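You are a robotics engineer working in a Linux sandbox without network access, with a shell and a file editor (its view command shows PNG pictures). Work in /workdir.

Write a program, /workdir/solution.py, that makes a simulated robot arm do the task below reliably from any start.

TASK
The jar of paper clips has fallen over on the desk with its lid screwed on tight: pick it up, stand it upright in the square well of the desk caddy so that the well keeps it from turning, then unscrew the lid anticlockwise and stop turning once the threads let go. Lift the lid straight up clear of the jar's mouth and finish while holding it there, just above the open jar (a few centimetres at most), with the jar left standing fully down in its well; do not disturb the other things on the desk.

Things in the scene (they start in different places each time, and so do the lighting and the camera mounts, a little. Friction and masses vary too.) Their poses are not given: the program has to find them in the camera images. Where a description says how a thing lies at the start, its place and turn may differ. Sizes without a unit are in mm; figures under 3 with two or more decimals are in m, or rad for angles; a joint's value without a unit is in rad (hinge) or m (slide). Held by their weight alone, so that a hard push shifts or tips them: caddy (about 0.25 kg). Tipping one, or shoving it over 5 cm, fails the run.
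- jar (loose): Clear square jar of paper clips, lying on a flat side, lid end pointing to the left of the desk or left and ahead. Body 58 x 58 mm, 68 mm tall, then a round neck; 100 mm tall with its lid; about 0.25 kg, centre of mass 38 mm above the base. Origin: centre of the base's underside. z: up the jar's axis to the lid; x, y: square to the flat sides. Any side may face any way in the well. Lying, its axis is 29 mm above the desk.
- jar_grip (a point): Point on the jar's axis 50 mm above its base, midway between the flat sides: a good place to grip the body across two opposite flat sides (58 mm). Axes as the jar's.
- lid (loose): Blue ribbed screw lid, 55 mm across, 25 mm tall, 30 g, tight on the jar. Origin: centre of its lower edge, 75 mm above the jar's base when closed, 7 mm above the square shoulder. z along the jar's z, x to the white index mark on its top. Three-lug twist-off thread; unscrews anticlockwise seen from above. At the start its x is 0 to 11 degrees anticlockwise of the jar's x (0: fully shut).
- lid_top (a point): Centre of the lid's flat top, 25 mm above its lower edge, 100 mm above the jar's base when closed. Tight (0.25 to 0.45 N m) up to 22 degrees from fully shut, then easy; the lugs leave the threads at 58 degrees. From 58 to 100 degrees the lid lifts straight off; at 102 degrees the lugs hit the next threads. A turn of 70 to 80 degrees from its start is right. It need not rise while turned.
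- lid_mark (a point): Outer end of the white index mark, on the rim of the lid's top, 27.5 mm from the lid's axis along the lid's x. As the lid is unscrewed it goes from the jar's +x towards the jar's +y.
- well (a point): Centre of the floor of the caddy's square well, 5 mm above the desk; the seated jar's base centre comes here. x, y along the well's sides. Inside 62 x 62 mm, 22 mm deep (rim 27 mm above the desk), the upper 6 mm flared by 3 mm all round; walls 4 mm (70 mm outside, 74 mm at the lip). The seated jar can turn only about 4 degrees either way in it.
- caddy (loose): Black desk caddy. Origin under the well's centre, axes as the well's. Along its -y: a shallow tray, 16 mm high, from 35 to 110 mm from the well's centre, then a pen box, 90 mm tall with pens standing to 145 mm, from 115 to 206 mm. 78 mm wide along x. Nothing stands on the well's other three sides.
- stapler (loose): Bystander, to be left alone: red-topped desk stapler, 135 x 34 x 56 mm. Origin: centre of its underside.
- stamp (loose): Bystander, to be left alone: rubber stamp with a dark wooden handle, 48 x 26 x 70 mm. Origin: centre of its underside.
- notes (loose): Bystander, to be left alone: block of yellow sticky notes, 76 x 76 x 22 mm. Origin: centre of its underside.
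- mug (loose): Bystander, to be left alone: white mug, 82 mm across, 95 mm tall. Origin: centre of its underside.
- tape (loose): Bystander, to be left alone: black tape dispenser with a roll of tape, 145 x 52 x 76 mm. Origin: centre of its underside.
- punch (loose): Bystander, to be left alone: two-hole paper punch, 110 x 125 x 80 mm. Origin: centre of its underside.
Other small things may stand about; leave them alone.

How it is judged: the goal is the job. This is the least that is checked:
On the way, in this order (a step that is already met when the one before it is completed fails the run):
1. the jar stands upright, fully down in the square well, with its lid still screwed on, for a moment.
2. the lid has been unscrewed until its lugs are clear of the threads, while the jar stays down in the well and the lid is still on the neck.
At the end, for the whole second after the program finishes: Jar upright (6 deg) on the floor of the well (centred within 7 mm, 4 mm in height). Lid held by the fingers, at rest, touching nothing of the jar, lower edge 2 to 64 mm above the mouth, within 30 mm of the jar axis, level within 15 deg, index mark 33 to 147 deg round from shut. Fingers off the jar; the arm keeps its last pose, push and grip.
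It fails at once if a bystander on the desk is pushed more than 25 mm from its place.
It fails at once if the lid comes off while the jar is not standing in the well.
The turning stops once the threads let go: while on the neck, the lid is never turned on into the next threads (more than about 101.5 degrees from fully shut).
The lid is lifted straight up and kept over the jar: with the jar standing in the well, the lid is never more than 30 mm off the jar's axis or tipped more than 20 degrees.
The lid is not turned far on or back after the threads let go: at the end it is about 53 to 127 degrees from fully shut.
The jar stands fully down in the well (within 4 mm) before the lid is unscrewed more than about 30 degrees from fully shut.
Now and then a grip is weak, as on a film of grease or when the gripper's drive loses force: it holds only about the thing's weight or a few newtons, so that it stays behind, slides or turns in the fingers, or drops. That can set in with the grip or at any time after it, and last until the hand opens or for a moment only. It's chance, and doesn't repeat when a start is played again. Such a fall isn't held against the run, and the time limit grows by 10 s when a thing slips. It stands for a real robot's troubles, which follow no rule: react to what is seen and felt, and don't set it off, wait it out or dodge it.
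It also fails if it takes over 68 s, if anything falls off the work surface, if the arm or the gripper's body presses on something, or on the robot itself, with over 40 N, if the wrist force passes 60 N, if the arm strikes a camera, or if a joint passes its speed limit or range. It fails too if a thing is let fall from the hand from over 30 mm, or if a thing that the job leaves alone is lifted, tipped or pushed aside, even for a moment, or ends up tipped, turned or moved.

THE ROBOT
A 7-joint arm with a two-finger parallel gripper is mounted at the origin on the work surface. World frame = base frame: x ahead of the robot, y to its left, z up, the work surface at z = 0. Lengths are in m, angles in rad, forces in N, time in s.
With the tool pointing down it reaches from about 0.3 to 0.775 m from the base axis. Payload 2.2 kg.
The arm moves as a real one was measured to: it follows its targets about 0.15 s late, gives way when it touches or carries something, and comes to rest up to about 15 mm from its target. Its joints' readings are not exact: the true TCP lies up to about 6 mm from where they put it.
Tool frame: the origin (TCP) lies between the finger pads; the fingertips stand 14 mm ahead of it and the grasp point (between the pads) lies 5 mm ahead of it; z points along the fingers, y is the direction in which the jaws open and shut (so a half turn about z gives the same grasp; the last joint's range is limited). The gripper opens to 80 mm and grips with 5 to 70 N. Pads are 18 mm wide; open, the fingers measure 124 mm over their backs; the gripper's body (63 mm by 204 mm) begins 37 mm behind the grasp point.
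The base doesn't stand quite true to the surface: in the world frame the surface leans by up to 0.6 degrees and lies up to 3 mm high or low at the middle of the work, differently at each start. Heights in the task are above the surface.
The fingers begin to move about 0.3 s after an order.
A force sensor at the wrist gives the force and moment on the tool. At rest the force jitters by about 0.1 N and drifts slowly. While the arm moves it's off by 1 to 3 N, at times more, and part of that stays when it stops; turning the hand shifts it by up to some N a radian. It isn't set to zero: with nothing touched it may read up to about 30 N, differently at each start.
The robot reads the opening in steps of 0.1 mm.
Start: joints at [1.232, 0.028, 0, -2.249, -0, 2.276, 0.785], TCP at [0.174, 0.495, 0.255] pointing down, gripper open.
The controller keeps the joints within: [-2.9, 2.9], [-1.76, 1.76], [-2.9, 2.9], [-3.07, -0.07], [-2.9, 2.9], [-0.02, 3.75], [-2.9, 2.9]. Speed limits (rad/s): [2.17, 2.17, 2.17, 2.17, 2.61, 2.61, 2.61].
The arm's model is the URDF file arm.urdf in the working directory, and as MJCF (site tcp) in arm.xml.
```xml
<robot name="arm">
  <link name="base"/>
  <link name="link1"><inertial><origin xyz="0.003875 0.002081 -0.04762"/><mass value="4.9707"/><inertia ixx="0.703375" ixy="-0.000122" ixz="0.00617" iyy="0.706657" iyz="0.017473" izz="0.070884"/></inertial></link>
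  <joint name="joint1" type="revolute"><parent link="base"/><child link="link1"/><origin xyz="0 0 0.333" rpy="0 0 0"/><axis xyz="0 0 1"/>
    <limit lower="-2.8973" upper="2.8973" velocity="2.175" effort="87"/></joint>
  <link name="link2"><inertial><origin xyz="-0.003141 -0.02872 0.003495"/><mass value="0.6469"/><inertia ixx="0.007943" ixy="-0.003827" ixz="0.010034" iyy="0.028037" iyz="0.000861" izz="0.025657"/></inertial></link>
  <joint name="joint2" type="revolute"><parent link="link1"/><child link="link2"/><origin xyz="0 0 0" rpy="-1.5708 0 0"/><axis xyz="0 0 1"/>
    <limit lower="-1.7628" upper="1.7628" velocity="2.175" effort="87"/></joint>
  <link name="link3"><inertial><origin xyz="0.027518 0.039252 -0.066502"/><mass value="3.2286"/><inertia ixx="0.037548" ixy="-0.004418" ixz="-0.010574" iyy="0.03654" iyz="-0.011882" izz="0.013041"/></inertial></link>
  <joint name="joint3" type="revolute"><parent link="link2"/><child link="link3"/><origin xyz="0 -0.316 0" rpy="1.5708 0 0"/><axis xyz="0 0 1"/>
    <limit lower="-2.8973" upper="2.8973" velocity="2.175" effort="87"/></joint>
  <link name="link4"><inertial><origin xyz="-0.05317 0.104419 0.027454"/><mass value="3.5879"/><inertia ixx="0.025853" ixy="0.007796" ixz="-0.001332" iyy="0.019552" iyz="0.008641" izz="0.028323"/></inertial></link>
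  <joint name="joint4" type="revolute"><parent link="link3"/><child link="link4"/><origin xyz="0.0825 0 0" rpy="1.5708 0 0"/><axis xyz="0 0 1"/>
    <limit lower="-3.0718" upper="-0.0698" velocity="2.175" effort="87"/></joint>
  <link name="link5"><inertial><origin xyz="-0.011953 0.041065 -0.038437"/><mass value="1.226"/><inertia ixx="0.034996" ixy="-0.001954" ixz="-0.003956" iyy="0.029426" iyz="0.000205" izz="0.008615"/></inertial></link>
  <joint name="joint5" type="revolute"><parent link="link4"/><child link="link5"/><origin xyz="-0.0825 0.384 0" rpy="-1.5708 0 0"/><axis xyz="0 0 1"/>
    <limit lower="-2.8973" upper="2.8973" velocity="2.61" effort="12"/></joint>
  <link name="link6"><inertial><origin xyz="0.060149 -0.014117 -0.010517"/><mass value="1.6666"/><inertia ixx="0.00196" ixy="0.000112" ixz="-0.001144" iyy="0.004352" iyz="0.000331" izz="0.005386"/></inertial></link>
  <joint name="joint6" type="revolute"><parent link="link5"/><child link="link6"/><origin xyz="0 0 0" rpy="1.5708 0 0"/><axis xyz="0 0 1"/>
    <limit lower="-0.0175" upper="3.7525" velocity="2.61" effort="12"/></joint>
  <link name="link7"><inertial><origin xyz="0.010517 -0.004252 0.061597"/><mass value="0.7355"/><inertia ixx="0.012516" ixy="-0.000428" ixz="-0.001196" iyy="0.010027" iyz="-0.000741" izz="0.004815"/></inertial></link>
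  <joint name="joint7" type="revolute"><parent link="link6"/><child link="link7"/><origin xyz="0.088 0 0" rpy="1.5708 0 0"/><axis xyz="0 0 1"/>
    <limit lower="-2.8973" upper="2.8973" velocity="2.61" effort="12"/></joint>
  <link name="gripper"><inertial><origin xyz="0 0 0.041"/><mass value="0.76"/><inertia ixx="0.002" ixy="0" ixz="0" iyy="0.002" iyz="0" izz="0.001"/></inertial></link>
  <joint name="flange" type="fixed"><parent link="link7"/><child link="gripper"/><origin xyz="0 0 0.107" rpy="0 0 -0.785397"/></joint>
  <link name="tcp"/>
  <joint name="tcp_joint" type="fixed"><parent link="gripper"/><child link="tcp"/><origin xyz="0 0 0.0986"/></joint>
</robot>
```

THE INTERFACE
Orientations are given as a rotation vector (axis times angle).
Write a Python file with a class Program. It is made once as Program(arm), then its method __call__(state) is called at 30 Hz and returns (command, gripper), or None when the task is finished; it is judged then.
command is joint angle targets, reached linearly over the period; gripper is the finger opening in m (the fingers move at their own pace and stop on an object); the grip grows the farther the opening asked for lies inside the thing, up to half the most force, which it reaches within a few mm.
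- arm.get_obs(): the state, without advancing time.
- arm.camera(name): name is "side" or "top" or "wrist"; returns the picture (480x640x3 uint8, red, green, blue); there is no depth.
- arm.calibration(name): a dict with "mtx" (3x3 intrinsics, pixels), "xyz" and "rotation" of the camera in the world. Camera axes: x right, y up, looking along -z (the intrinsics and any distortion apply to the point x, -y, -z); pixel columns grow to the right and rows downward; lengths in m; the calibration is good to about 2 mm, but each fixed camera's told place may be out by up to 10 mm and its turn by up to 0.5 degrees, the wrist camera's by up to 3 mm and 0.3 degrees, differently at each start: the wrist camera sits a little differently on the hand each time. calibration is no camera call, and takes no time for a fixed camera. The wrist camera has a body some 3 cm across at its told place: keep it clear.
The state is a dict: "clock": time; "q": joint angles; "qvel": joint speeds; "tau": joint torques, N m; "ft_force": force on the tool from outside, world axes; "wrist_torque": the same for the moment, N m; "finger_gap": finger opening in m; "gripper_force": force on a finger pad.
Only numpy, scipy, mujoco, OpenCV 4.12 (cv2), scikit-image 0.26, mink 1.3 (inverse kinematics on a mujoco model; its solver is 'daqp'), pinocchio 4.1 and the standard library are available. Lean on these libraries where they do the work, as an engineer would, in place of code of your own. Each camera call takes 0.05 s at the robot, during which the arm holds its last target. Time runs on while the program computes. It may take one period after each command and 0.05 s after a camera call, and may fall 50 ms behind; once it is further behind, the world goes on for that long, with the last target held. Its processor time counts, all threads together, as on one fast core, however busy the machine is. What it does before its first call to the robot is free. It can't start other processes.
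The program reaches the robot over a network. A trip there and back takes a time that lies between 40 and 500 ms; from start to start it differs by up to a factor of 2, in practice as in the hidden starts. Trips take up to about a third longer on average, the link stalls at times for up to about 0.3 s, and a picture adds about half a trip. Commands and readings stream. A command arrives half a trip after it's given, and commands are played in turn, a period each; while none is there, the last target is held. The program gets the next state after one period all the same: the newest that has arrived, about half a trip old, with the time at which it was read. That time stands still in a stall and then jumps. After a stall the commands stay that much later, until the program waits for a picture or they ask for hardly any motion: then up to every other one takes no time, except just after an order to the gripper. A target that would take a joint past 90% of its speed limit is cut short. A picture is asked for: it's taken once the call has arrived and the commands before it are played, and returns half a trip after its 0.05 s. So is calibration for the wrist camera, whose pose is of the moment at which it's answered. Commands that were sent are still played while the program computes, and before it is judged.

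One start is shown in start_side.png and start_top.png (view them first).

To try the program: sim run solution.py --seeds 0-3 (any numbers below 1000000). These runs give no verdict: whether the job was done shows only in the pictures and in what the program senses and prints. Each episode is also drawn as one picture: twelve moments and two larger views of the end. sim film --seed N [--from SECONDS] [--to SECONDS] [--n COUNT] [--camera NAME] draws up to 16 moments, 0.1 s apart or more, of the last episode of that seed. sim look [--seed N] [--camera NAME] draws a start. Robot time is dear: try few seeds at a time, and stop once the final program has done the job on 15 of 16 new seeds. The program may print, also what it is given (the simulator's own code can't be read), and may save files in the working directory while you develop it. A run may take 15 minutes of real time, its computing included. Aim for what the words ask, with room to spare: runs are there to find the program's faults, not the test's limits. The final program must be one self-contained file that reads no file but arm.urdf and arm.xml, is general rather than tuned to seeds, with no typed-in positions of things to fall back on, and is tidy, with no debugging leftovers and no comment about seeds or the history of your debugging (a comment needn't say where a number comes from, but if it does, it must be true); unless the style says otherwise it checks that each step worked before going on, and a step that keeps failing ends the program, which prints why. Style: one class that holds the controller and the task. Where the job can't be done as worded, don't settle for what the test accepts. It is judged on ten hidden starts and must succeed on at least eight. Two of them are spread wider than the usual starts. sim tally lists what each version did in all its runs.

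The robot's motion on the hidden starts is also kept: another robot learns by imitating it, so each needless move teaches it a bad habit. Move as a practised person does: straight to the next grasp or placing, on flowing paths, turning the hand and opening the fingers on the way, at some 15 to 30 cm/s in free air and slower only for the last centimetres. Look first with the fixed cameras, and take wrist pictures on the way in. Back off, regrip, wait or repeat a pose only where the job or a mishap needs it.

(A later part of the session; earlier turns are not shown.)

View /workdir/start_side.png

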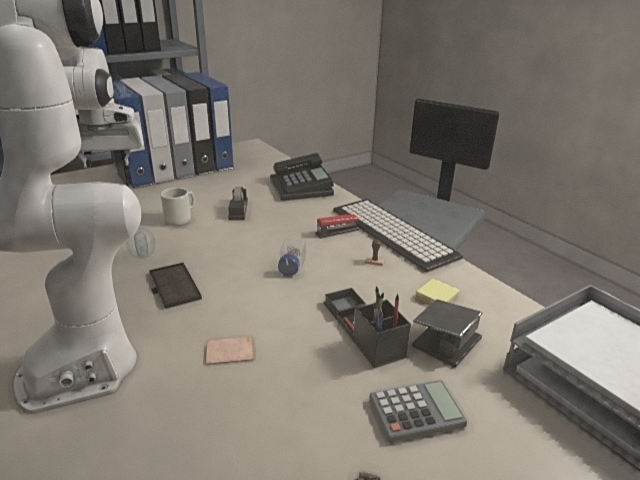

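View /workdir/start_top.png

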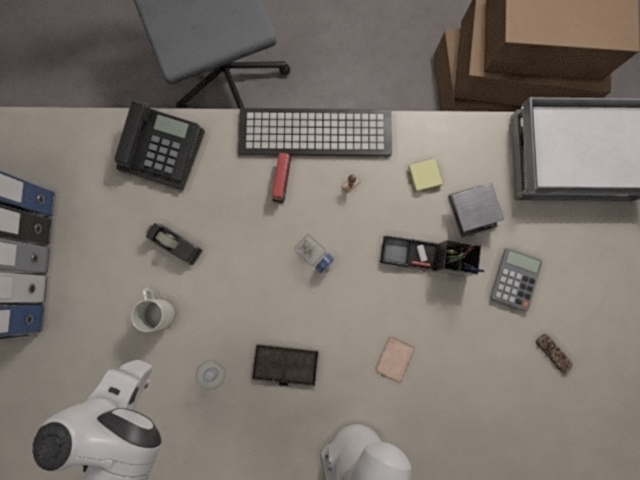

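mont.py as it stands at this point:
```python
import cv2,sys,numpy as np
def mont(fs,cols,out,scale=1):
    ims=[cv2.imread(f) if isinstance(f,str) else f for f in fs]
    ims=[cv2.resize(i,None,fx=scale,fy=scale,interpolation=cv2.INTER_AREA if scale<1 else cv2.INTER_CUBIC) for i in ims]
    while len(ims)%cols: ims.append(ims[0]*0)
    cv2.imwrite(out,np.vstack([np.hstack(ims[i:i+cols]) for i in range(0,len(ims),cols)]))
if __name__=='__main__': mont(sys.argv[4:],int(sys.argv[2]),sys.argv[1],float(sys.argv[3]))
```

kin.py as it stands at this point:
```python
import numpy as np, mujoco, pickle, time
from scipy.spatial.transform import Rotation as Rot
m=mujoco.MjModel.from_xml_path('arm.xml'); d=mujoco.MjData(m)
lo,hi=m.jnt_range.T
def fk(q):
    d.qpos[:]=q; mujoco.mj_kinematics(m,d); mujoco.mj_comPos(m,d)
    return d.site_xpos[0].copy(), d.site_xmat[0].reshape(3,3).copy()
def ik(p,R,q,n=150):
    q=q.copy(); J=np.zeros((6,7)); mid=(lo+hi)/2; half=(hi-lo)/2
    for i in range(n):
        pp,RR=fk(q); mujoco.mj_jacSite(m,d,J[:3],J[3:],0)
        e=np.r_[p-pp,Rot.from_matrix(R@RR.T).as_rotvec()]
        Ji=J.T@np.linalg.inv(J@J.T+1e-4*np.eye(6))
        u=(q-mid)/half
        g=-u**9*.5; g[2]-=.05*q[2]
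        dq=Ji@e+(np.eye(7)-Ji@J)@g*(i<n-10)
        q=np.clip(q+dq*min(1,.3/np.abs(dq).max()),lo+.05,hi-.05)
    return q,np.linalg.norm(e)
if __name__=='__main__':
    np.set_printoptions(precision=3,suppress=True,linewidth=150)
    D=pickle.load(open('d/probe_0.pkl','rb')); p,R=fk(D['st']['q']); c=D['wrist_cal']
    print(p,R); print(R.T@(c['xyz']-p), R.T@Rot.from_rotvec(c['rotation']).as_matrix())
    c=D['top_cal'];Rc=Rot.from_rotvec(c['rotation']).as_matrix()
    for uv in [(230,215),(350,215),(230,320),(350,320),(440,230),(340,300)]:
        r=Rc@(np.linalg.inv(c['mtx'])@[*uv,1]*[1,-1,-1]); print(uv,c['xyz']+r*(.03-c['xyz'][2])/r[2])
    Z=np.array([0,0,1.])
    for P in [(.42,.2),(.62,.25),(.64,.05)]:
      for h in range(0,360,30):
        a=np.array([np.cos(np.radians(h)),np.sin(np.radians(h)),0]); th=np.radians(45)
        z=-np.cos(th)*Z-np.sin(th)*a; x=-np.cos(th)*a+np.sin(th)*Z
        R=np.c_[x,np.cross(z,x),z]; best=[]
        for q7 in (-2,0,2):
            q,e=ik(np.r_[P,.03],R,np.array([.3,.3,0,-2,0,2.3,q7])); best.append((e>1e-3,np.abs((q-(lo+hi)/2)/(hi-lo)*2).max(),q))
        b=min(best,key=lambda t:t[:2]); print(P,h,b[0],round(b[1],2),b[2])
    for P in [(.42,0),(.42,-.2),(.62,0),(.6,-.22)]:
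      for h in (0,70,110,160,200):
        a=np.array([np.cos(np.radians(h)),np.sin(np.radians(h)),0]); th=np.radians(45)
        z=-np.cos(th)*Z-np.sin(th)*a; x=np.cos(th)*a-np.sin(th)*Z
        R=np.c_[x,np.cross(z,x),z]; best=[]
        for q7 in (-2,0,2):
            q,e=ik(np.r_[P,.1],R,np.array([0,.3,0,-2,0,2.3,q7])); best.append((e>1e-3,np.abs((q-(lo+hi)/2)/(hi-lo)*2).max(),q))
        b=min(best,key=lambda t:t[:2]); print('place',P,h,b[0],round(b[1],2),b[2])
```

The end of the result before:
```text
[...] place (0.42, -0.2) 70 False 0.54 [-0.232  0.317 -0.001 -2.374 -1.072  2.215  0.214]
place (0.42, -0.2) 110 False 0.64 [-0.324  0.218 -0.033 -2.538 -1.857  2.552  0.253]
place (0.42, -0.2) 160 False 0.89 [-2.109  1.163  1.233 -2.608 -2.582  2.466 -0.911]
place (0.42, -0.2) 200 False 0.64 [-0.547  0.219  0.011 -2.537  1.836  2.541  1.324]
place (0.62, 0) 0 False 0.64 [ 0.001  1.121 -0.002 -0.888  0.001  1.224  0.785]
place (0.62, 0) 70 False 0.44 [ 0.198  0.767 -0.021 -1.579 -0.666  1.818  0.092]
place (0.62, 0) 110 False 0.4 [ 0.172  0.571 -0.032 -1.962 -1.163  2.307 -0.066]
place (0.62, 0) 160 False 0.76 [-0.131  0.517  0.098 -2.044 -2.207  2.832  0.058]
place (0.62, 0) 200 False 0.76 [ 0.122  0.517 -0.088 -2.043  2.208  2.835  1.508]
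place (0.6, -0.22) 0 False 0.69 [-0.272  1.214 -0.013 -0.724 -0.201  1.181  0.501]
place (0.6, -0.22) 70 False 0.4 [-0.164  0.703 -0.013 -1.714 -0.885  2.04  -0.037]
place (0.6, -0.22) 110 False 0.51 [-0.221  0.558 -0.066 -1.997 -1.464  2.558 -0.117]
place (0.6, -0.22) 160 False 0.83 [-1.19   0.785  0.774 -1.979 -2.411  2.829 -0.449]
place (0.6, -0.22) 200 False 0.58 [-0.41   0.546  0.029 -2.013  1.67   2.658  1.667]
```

```bash
cd /workdir; python - <<'E'
import cv2,numpy as np
from mont import mont
ims=[]
for i in (0,4,5,15,20,26):
    ims.append(cv2.imread(f'looks/top_{i}.png')[190:340,200:500]); ims.append(cv2.imread(f'looks/side_{i}.png')[205:355,190:490])
mont(ims,2,'m.png',2.6)
W=np.array([cv2.imread(f'looks/wrist_{i}.png') for i in range(8)])
mont([w[380:] for w in W],2,'m2.png',1.4)
E
```

View /workdir/m.png

View /workdir/m2.png

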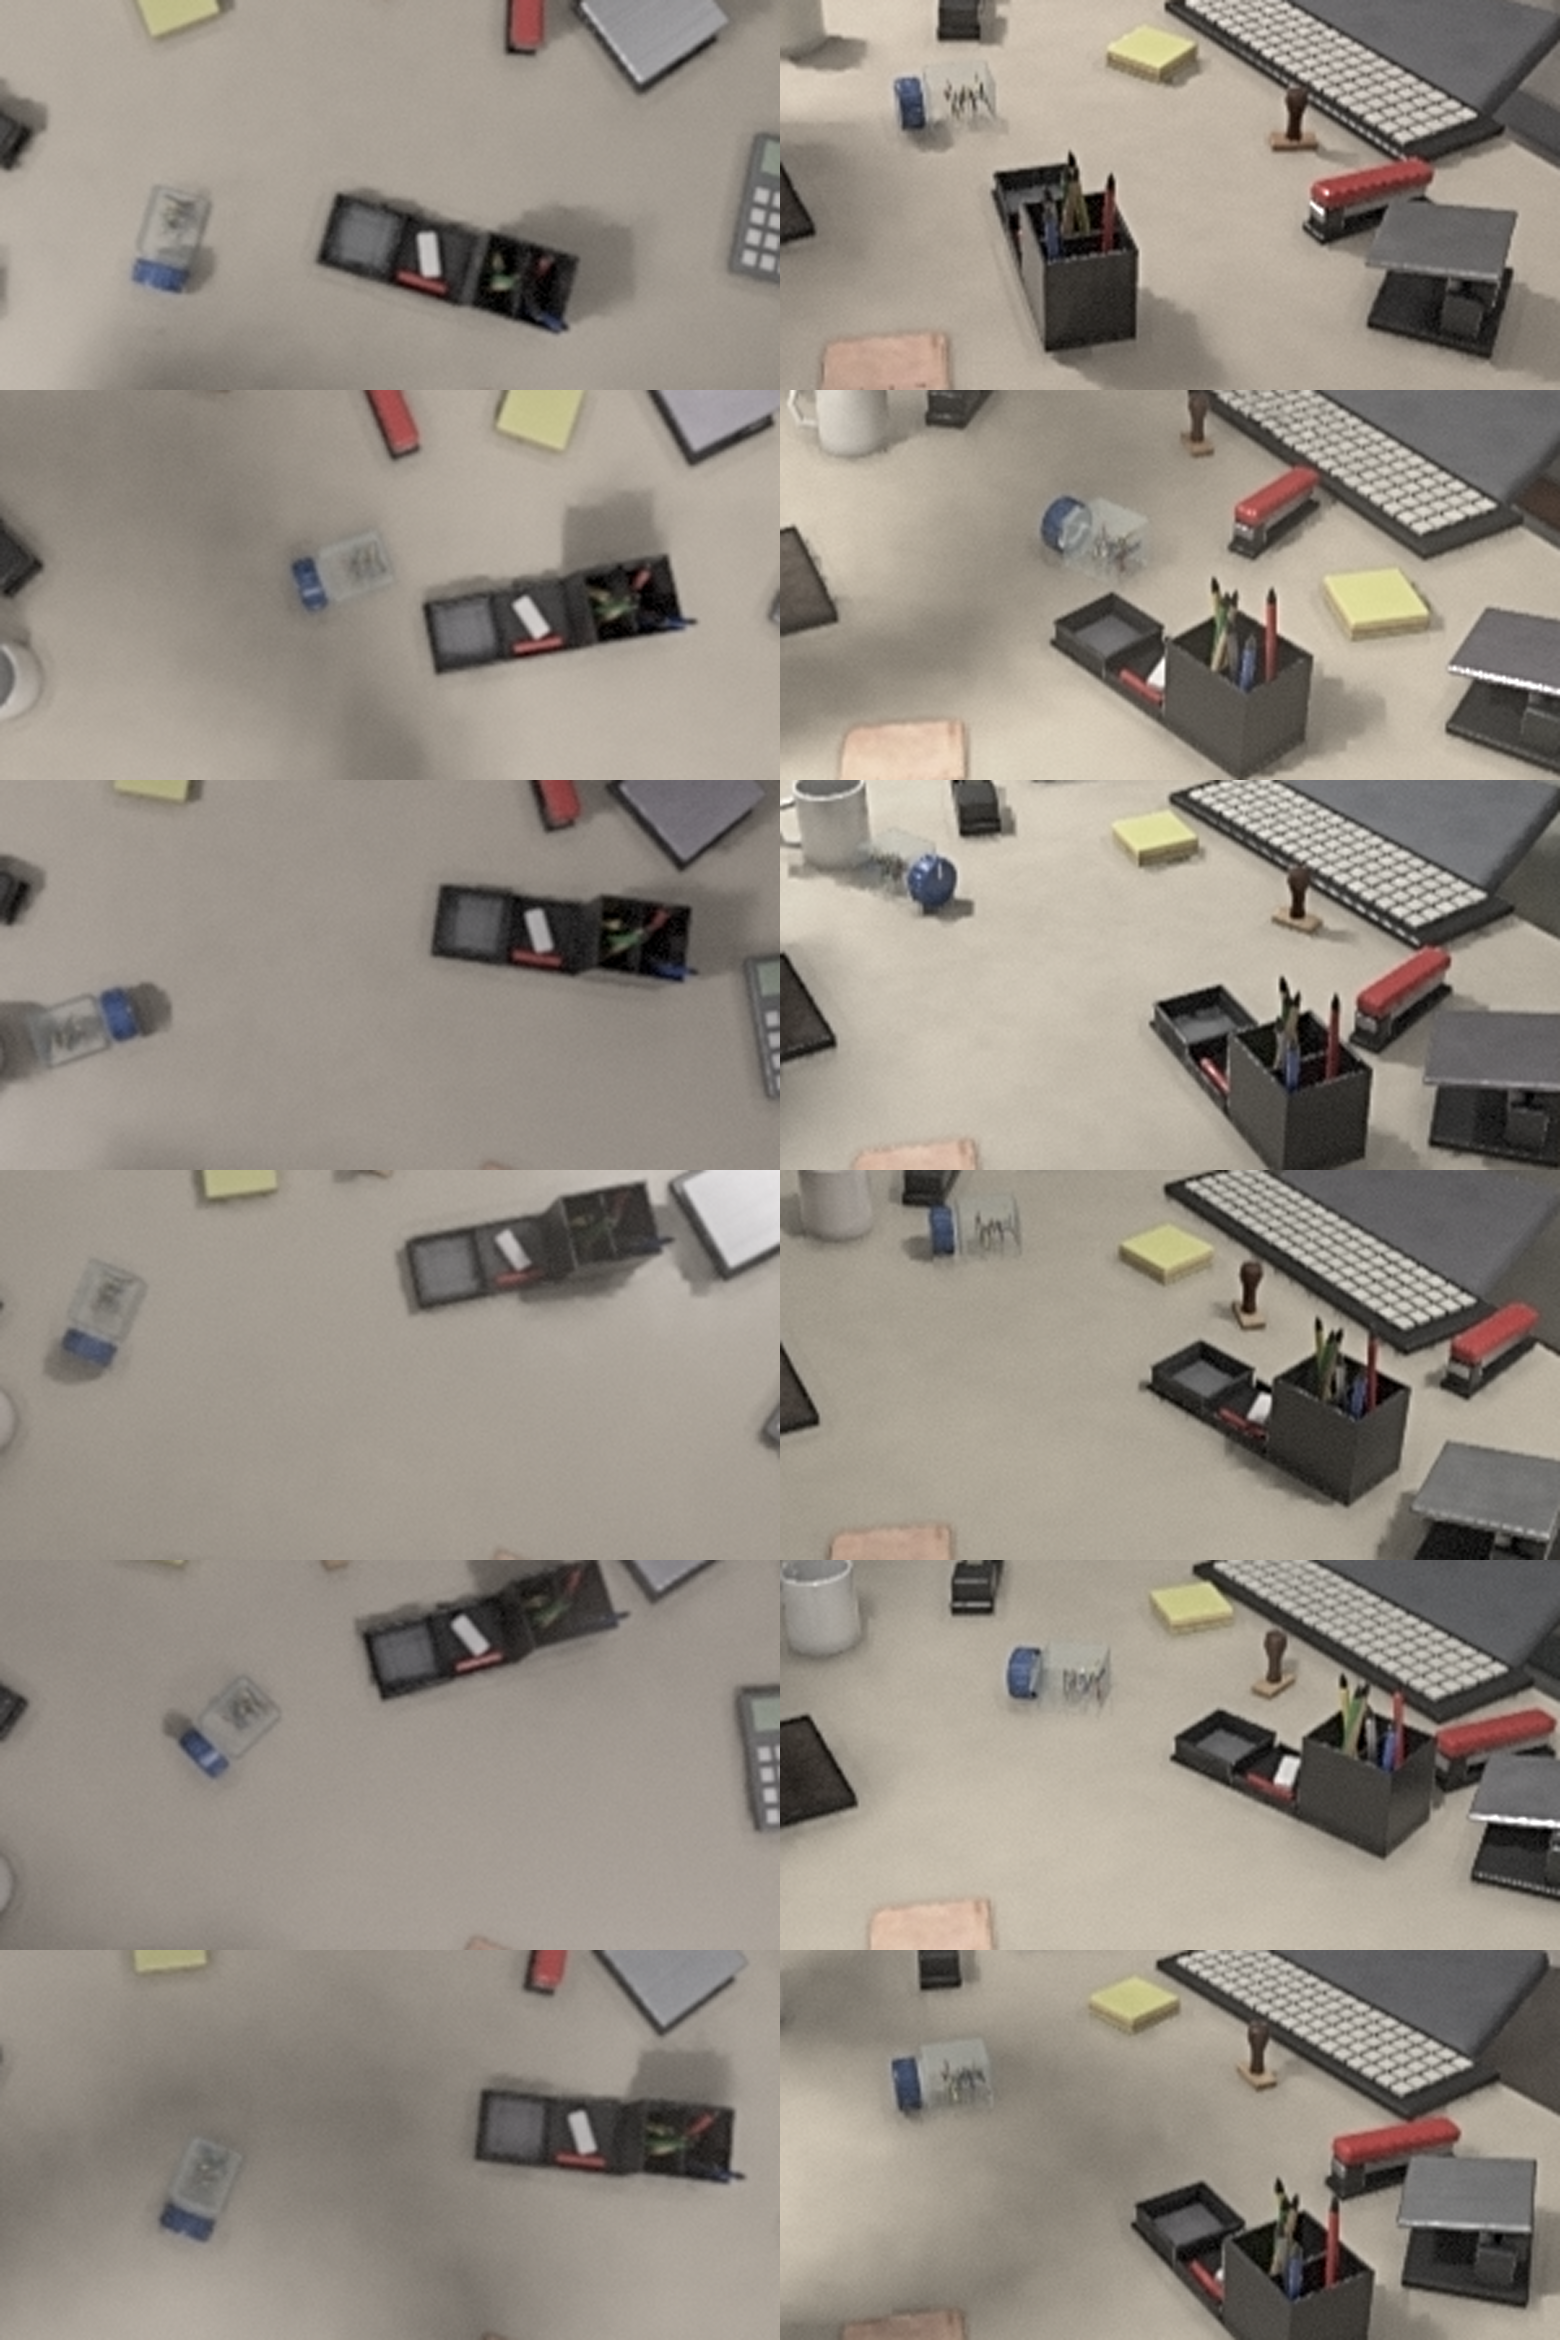

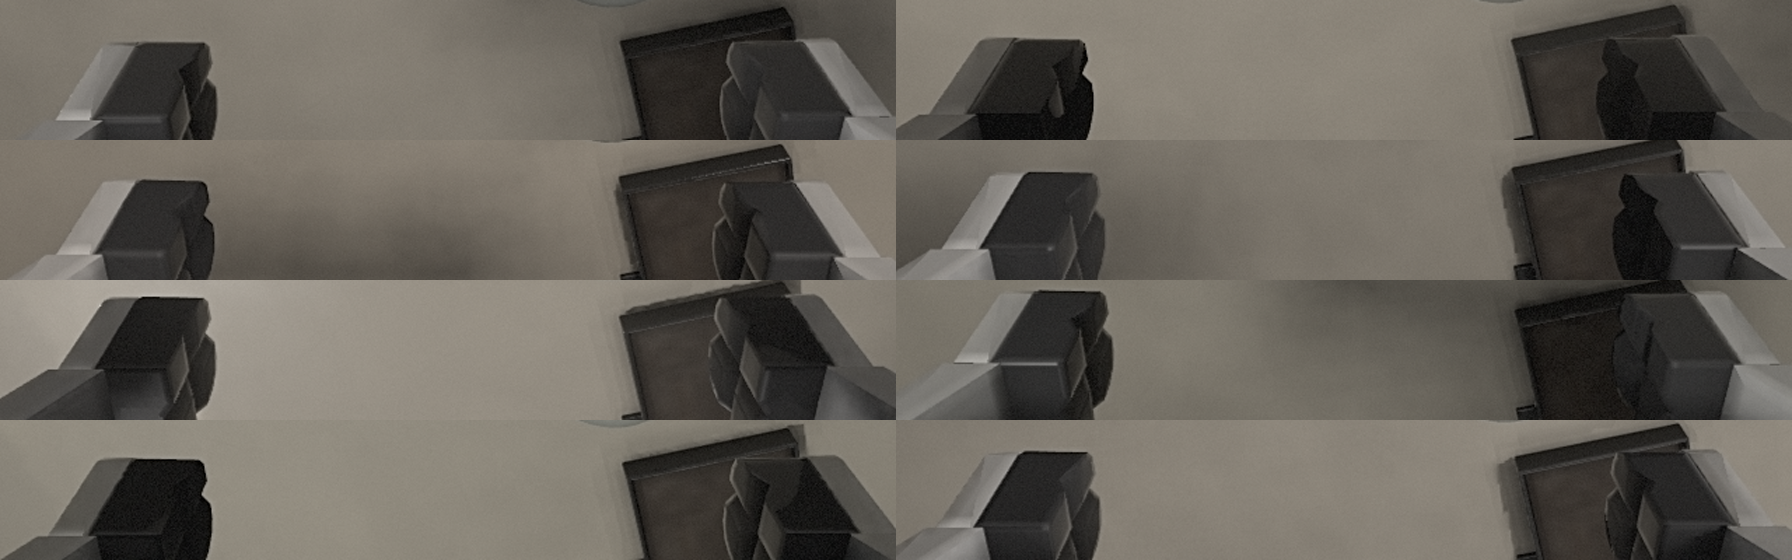

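```bash
cd /workdir; cat > per0.py <<'E'
import numpy as np, cv2, pickle, time
from scipy import ndimage
from scipy.spatial.transform import Rotation as Rot
from mont import mont
UP=np.array([0,0,1.])
def project(view,P):
    c=(P-view['p'])@view['R']*[1,-1,-1]
    return (c[...,:2]/np.maximum(c[...,2:],1e-3))*view['K'][[0,1],[0,1]]+view['K'][:2,2]
def unproject(view,uv,z):
    uv=np.asarray(uv,float)
    n=(uv-view['K'][:2,2])/view['K'][[0,1],[0,1]]
    r=np.stack([n[...,0],-n[...,1],-np.ones(n.shape[:-1])],-1)@view['R'].T
    return view['p']+r*((z-view['p'][2])/r[...,2])[...,None]
def sample(img,uv):
    s=uv.shape[:-1]; m=uv.reshape(-1,s[-1],2).astype(np.float32)
    return cv2.remap(img,m,None,cv2.INTER_LINEAR,borderMode=cv2.BORDER_REPLICATE).reshape(s+img.shape[2:])
def blueness(img):
    f=cv2.GaussianBlur(img.astype(np.float32),(0,0),.7)
    return (f[...,2]-f[...,0])/(f[...,2]+f[...,0]+20)
def grid(*ax): return np.stack(np.meshgrid(*ax,indexing='ij'),-1).reshape(-1,len(ax))
def yaw(a): return Rot.from_rotvec(np.multiply.outer(a,UP)).as_matrix()
def find_lid(v):
    b=blueness(v['img'])
    n,lab,st,cen=cv2.connectedComponentsWithStats(cv2.morphologyEx((b>.08).astype(np.uint8),cv2.MORPH_CLOSE,np.ones((3,3))))
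    P=unproject(v,cen,.029)
    ok=[i for i in range(1,n) if .28<np.hypot(*P[i,:2])<.8 and abs(P[i,1])<.55 and st[i,4]<700]
    i=max(ok,key=lambda i:st[i,4])
    return P[i],lab==i,sorted(st[ok,4])[::-1]
def jar_heading(v,c,mask):
    b=blueness(v['img']); g=v['img'].astype(np.float32).mean(2)
    tex=np.abs(cv2.GaussianBlur(g,(0,0),.7)-cv2.GaussianBlur(g,(0,0),2))/cv2.GaussianBlur(g,(0,0),4)
    A=np.radians(np.arange(0,360,3.)); R=yaw(A)
    def mean(img,pts): return sample(img,project(v,c+np.einsum('aij,nj->ani',R,pts))).mean(1)
    L=np.linspace
    desk=np.median(sample(b,project(v,c+grid(L(-.12,.12,15),L(-.12,.12,15),[0]))))
    cool=np.clip(b-desk,0,.04)/.04
    lid=mean(mask.astype(np.float32),grid(L(-.011,.011,5),L(-.026,.026,11),[0]))
    body=mean(cool,grid(L(-.083,-.025,9),L(-.025,.025,9),[0]))
    flank=mean(cool,grid(L(-.083,-.025,9),[-.045,-.038,.038,.045],[0]))
    clips=mean(np.minimum(tex,.05)/.05,grid(L(-.078,-.04,9),L(-.018,.018,9),[0]))
    s=2*lid+body-.5*flank+clips
    i=s.argmax(); return A[i],s[i],s[(i+60)%120],lid[i]
def find_caddy(v):
    g=cv2.GaussianBlur(v['img'].astype(np.float32).mean(2),(0,0),.8)
    desk=cv2.GaussianBlur(cv2.morphologyEx(g,cv2.MORPH_CLOSE,np.ones((45,45))),(0,0),8)
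    rel=g/desk
    L=np.linspace
    dark=np.clip((.75-rel)/.3,0,1).astype(np.float32)
    def sides(h,ys,z): return grid([-h,h],ys,[z])
    ring=np.r_[sides(.033,L(-.03,.03,5),.025),grid(L(-.03,.03,5),[-.033,.033],[.025])]
    body=np.r_[sides(.034,L(-.11,-.045,5),.016),grid([-.032,0,.032],L(-.2,-.122,5),[.09])]
    out=np.r_[sides(.05,L(-.11,.035,9),.01),grid(L(-.035,.035,7),[.049],[.01]),sides(.052,L(-.2,-.13,3),.05)]
    floor=grid(L(-.015,.015,3),L(-.015,.015,3),[.005])
    def score(X):
        R=yaw(X[:,2]); o=np.c_[X[:,:2],np.zeros(len(X))][:,None]
        f=lambda im,p: sample(im,project(v,o+p@R.transpose(0,2,1)))
        fl=f(rel,floor); rg=f(rel,ring)
        return f(dark,ring).mean(1)+f(dark,body).mean(1)-1.5*f(dark,out).mean(1)+2*np.clip(fl.mean(1)-rg.mean(1),-.2,.15)-3*fl.std(1)
    xy=grid(np.arange(.28,.8,.006),np.arange(-.45,.45,.006))
    r=sample(cv2.erode(cv2.morphologyEx((rel<.68).astype(np.uint8),cv2.MORPH_CLOSE,np.ones((5,5))),np.ones((17,17))),project(v,np.c_[xy,np.full(len(xy),.02)]))
    xy=xy[r>0]; A=np.radians(np.arange(0,360,6.))
    X=np.c_[np.repeat(xy,len(A),0),np.tile(A,len(xy))]
    s=np.concatenate([score(x) for x in np.array_split(X,len(X)//20000+1)]); b=X[s.argmax()]
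    far=(np.linalg.norm(X[:,:2]-b[:2],axis=1)>.03); s2=s[far].max()
    X=b+grid(L(-.006,.006,9),L(-.006,.006,9),L(-.08,.08,11)); s=score(X)
    return X[s.argmax()],s.max(),s2,len(xy)
D=pickle.load(open('d/probe_0.pkl','rb'))
def mk(img,c): return dict(img=img,K=c['mtx'],p=c['xyz'],R=Rot.from_rotvec(c['rotation']).as_matrix())
def look(i,n='top'): return mk(cv2.imread(f'looks/{n}_{i}.png')[...,::-1].copy(),D[n+'_cal'])
if __name__=='__main__':
    np.set_printoptions(precision=3,suppress=True,linewidth=150); ims=[]
    for i in range(80):
        v=look(i); t=time.time(); c,m,ar=find_lid(v); a,s,s2,l=jar_heading(v,c,m); X,cs,cs2,n=find_caddy(v)
        print(i,c[:2],np.array(ar[:2]),round(np.degrees(a)),np.array([s,s2,l]),X,np.array([cs,cs2]),n,round(time.time()-t,2))
        im=v['img'][...,::-1].copy()
        def poly(P): cv2.polylines(im,[(project(v,P)*16).astype(np.int32)],True,(0,255,0),1,cv2.LINE_AA,4)
        poly(c+np.array([[.0125,.029,0],[.0125,-.029,0],[-.0875,-.029,0],[-.0875,.029,0]])@yaw(a).T)
        poly(np.r_[X[:2],0]+np.array([[.037,.037,.027],[.037,-.037,.027],[-.037,-.037,.027],[-.037,.037,.027]])@yaw(X[2]).T)
        ims.append(im[170:340,190:480])
    mont(ims,8,'m.png',.85)
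E
python per0.py
```

View /workdir/m.png

```text
0 [0.415 0.265] [154  47] 165 [2.454 1.589 0.726] [ 0.403 -0.108  2.875] [1.412 1.128] 111 0.07
1 [0.369 0.337] [131  76] 171 [2.451 1.258 0.589] [ 0.592 -0.352  3.294] [1.338 1.118] 133 0.07
2 [0.537 0.078] [135  34] 291 [2.36  1.53  0.675] [ 0.429 -0.054  6.194] [2.146 1.448] 177 0.08
3 [0.482 0.115] [126  84] 300 [2.131 1.295 0.614] [ 0.591 -0.343  3.23 ] [1.342 1.126] 170 0.07
4 [0.497 0.108] [129  32] 114 [2.203 1.281 0.594] [ 0.472 -0.219  3.319] [1.502 1.05 ] 104 0.05
5 [0.458 0.309] [180  81] 285 [2.808 2.1   0.816] [ 0.544 -0.069  6.154] [2.213 1.254] 166 0.07
6 [0.481 0.288] [90] 51 [1.781 0.889 0.405] [ 0.429 -0.255  3.294] [1.594 1.149] 115 0.05
7 [0.59  0.326] [154 110] 12 [2.629 1.605 0.771] [ 0.546 -0.22   6.13 ] [2.135 1.124] 247 0.1
8 [0.494 0.257] [154   4] 66 [2.459 1.846 0.746] [ 0.43  -0.241  3.005] [1.455 1.144] 203 0.08
9 [0.594 0.1  ] [148  46] 321 [2.428 1.796 0.745] [ 0.489 -0.21   3.005] [1.327 1.053] 123 0.06
10 [0.655 0.042] [144  11] 306 [2.481 1.768 0.744] [ 0.445 -0.114  3.037] [1.625 1.242] 112 0.05
11 [0.583 0.257] [145  59] 153 [2.494 1.535 0.72 ] [ 0.556 -0.229  0.032] [2.118 1.299] 208 0.08
12 [0.479 0.256] [137  28] 204 [2.205 1.357 0.636] [ 0.501 -0.298  3.214] [1.515 1.354] 328 0.12
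13 [0.465 0.212] [122  24] 243 [2.045 1.413 0.579] [ 0.567 -0.31   3.246] [1.446 1.387] 101 0.05
14 [0.567 0.324] [135  57] 30 [2.418 1.415 0.667] [ 0.405 -0.385  2.932] [1.312 1.105] 201 0.08
15 [0.519 0.339] [96] 159 [1.815 1.097 0.451] [ 0.64  -0.228  3.424] [1.443 1.06 ] 123 0.06
16 [0.377 0.297] [157  20] 168 [2.497 1.544 0.733] [ 0.478 -0.19   3.294] [1.583 1.193] 163 0.07
17 [0.567 0.172] [98 21] 153 [1.864 1.063 0.489] [ 0.544 -0.228  3.262] [1.493 1.391] 107 0.05
18 [0.644 0.156] [124  31] 348 [2.425 1.32  0.614] [ 0.496 -0.355  3.262] [1.522 1.36 ] 114 0.05
19 [0.599 0.266] [119  22] 45 [2.047 1.332 0.605] [ 0.472 -0.3    3.142] [1.692 1.298] 285 0.1
20 [0.5  0.22] [128] 138 [2.189 1.269 0.602] [0.603 0.005 0.241] [2.122 1.328] 230 0.09
21 [0.451 0.286] [122  58] 258 [1.988 1.32  0.576] [ 0.636 -0.162  3.351] [1.222 1.043] 232 0.09
22 [0.462 0.106] [143  96] 147 [2.286 1.425 0.675] [ 0.433 -0.076  6.001] [2.179 1.268] 221 0.09
23 [0.516 0.193] [138  67] 345 [2.333 1.432 0.666] [ 0.504 -0.153  3.094] [1.372 0.94 ] 148 0.07
24 [0.456 0.095] [145  23] 282 [2.321 1.843 0.705] [ 0.418 -0.202  3.101] [1.45  1.162] 139 0.06
25 [0.603 0.037] [104] 324 [1.936 1.057 0.49 ] [ 0.474 -0.237  3.214] [1.577 1.178] 194 0.08
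26 [0.418 0.237] [109] 162 [2.191 1.047 0.483] [ 0.492 -0.297  3.085] [1.485 1.2  ] 110 0.05
27 [0.622 0.269] [141  64] 342 [2.5   2.228 0.718] [ 0.549 -0.198  2.964] [1.201 0.771] 170 0.07
28 [0.435 0.244] [131  21] 231 [2.094 1.32  0.62 ] [ 0.553 -0.252  3.367] [1.381 1.061] 223 0.08
29 [0.614 0.079] [142  47] 252 [2.337 1.823 0.705] [ 0.517 -0.111  0.032] [2.187 1.349] 218 0.08
30 [0.549 0.242] [147  11] 222 [2.279 1.573 0.724] [ 0.481 -0.292  3.262] [1.767 1.392] 242 0.09
31 [0.634 0.33 ] [152  15] 96 [2.664 1.655 0.785] [ 0.408 -0.132  0.193] [2.178 1.572] 249 0.09
32 [0.471 0.369] [148  82] 78 [2.466 1.532 0.71 ] [ 0.67  -0.097  0.048] [2.212 1.161] 184 0.07
33 [0.632 0.25 ] [154  38] 282 [2.597 1.804 0.789] [0.499 0.014 6.01 ] [2.21  1.258] 151 0.06
34 [0.507 0.366] [68] 30 [1.588 0.748 0.35 ] [ 0.555 -0.307  3.294] [1.578 1.166] 289 0.1
35 [0.588 0.136] [85] 36 [1.802 0.972 0.412] [ 0.418 -0.237  2.98 ] [1.534 1.149] 114 0.05
36 [0.553 0.282] [117] 150 [2.111 1.477 0.581] [ 0.601 -0.315  3.399] [1.619 1.24 ] 235 0.08
37 [0.592 0.223] [145  32] 276 [2.483 1.847 0.727] [ 0.405 -0.249  0.137] [2.163 1.512] 150 0.06
38 [0.512 0.244] [137   1] 330 [2.44  1.432 0.661] [ 0.438 -0.357  3.367] [1.523 1.266] 147 0.06
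39 [0.404 0.335] [155  22] 159 [2.626 1.711 0.736] [ 0.529 -0.192  3.278] [1.406 0.951] 254 0.09
40 [0.602 0.06 ] [122] 264 [2.2   1.484 0.585] [ 0.474 -0.183  3.367] [1.538 1.29 ] 76 0.04
41 [0.653 0.28 ] [26 11] 51 [1.3   0.379 0.153] [ 0.543 -0.289  3.11 ] [1.355 1.24 ] 156 0.06
42 [0.63  0.097] [87] 318 [1.843 1.567 0.43 ] [ 0.568 -0.195  3.408] [1.562 1.188] 184 0.07
43 [0.538 0.155] [161  39] 324 [2.574 1.841 0.778] [ 0.561 -0.189  3.424] [1.521 1.278] 91 0.05
44 [0.532 0.173] [149  57] 33 [2.56  1.565 0.737] [ 0.576 -0.259  3.23 ] [1.256 1.158] 132 0.06
45 [0.612 0.182] [136  41] 66 [2.442 1.423 0.668] [ 0.514 -0.178  3.383] [1.516 1.302] 80 0.04
46 [0.566 0.121] [129   3] 108 [2.362 1.341 0.616] [ 0.451 -0.156 -0.032] [2.145 1.699] 165 0.07
47 [0.522 0.102] [152  59] 210 [2.492 1.876 0.742] [ 0.559 -0.27   3.367] [1.411 1.282] 136 0.06
48 [0.413 0.235] [121  46] 162 [2.163 1.158 0.552] [ 0.511 -0.126  3.367] [1.378 1.273] 127 0.05
49 [0.619 0.15 ] [55 27] 207 [1.458 1.006 0.252] [ 0.627 -0.388  3.367] [1.182 1.103] 158 0.06
50 [0.594 0.357] [153  13] 336 [2.578 1.65  0.789] [ 0.403 -0.334  3.19 ] [1.577 1.266] 206 0.08
51 [0.449 0.126] [134  57] 249 [2.254 1.359 0.62 ] [ 0.454 -0.322  3.278] [1.475 1.203] 134 0.06
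52 [0.578 0.192] [109  35] 339 [2.057 1.15  0.542] [ 0.411 -0.148  3.142] [1.744 1.449] 291 0.1
53 [0.52  0.084] [121  11] 42 [2.177 1.26  0.591] [ 0.528 -0.361  3.262] [1.55  1.283] 300 0.1
54 [0.429 0.257] [104] 255 [1.907 1.009 0.466] [ 0.453 -0.153  0.121] [2.179 1.657] 138 0.06
55 [0.46  0.186] [143  36] 117 [2.568 1.427 0.66 ] [ 0.43  -0.348  3.19 ] [1.594 1.344] 148 0.06
56 [0.566 0.178] [150  50] 93 [2.551 1.568 0.745] [ 0.652 -0.31   3.351] [1.251 1.119] 122 0.06
57 [0.419 0.136] [138  29] 114 [2.437 1.419 0.644] [ 0.442 -0.291  3.053] [1.544 1.301] 157 0.06
58 [0.473 0.142] [75] 207 [1.768 0.871 0.373] [ 0.489 -0.334  3.101] [1.416 1.142] 103 0.05
59 [0.556 0.157] [140  60] 354 [2.406 1.469 0.697] [ 0.46  -0.207  3.278] [1.289 1.197] 172 0.07
60 [0.42  0.242] [93 14] 156 [1.665 0.894 0.412] [ 0.328 -0.375  2.843] [1.751 1.211] 164 0.07
61 [0.488 0.329] [153  78] 141 [2.508 1.594 0.734] [ 0.501 -0.288  3.23 ] [1.448 1.354] 159 0.07
62 [0.495 0.355] [158  55] 66 [2.653 1.626 0.763] [ 0.579 -0.333  3.094] [1.314 0.971] 155 0.07
63 [0.524 0.394] [106  11] 93 [1.96  1.315 0.514] [ 0.625 -0.124  3.214] [1.118 0.79 ] 150 0.07
64 [0.568 0.122] [153  96] 336 [2.529 1.829 0.758] [ 0.499 -0.235  3.246] [1.583 1.42 ] 117 0.06
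65 [0.509 0.013] [142  52] 312 [2.519 1.475 0.693] [ 0.442 -0.28   2.932] [1.209 1.139] 250 0.09
66 [0.514 0.066] [134  18] 303 [2.558 1.398 0.659] [ 0.582 -0.241  3.262] [1.314 1.285] 102 0.05
67 [0.502 0.163] [141 103] 150 [2.483 1.443 0.679] [ 0.609 -0.201  3.44 ] [1.515 1.186] 104 0.05
68 [0.627 0.143] [121] 357 [2.067 1.315 0.613] [ 0.424 -0.154  3.078] [1.801 1.188] 112 0.05
69 [0.498 0.305] [135  39] 276 [2.371 1.475 0.658] [ 0.555 -0.375  3.005] [1.1   0.876] 218 0.08
70 [0.61 0.28] [137] 6 [2.259 1.471 0.698] [ 0.42  -0.369  3.053] [1.624 1.197] 142 0.06
71 [0.528 0.327] [47] 24 [1.411 0.555 0.245] [ 0.474 -0.141  3.053] [1.04  0.804] 79 0.05
72 [0.659 0.008] [35 27] 345 [1.391 0.429 0.179] [ 0.447 -0.223  3.069] [1.477 1.099] 176 0.07
73 [ 0.471 -0.014] [101   5] 219 [1.884 0.98  0.465] [ 0.453 -0.372  3.262] [1.429 1.148] 185 0.07
74 [0.534 0.216] [151  95] 90 [2.509 1.59  0.754] [ 0.687 -0.228  3.544] [1.394 1.092] 141 0.06
75 [0.499 0.135] [121  67] 153 [2.227 1.467 0.586] [ 0.651 -0.276  3.456] [1.124 1.069] 195 0.07
76 [0.619 0.293] [142  24] 72 [2.492 1.697 0.723] [ 0.52  -0.196  2.948] [1.404 1.122] 117 0.05
77 [0.517 0.288] [133  76] 171 [2.195 1.287 0.615] [ 0.496 -0.135  3.23 ] [1.393 1.057] 105 0.05
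78 [0.524 0.347] [140  88] 30 [2.383 1.709 0.672] [ 0.544 -0.036  6.138] [2.222 1.18 ] 160 0.06
79 [0.551 0.051] [64  2] 165 [1.377 0.952 0.316] [ 0.456 -0.327  3.246] [1.387 1.257] 178 0.07
```

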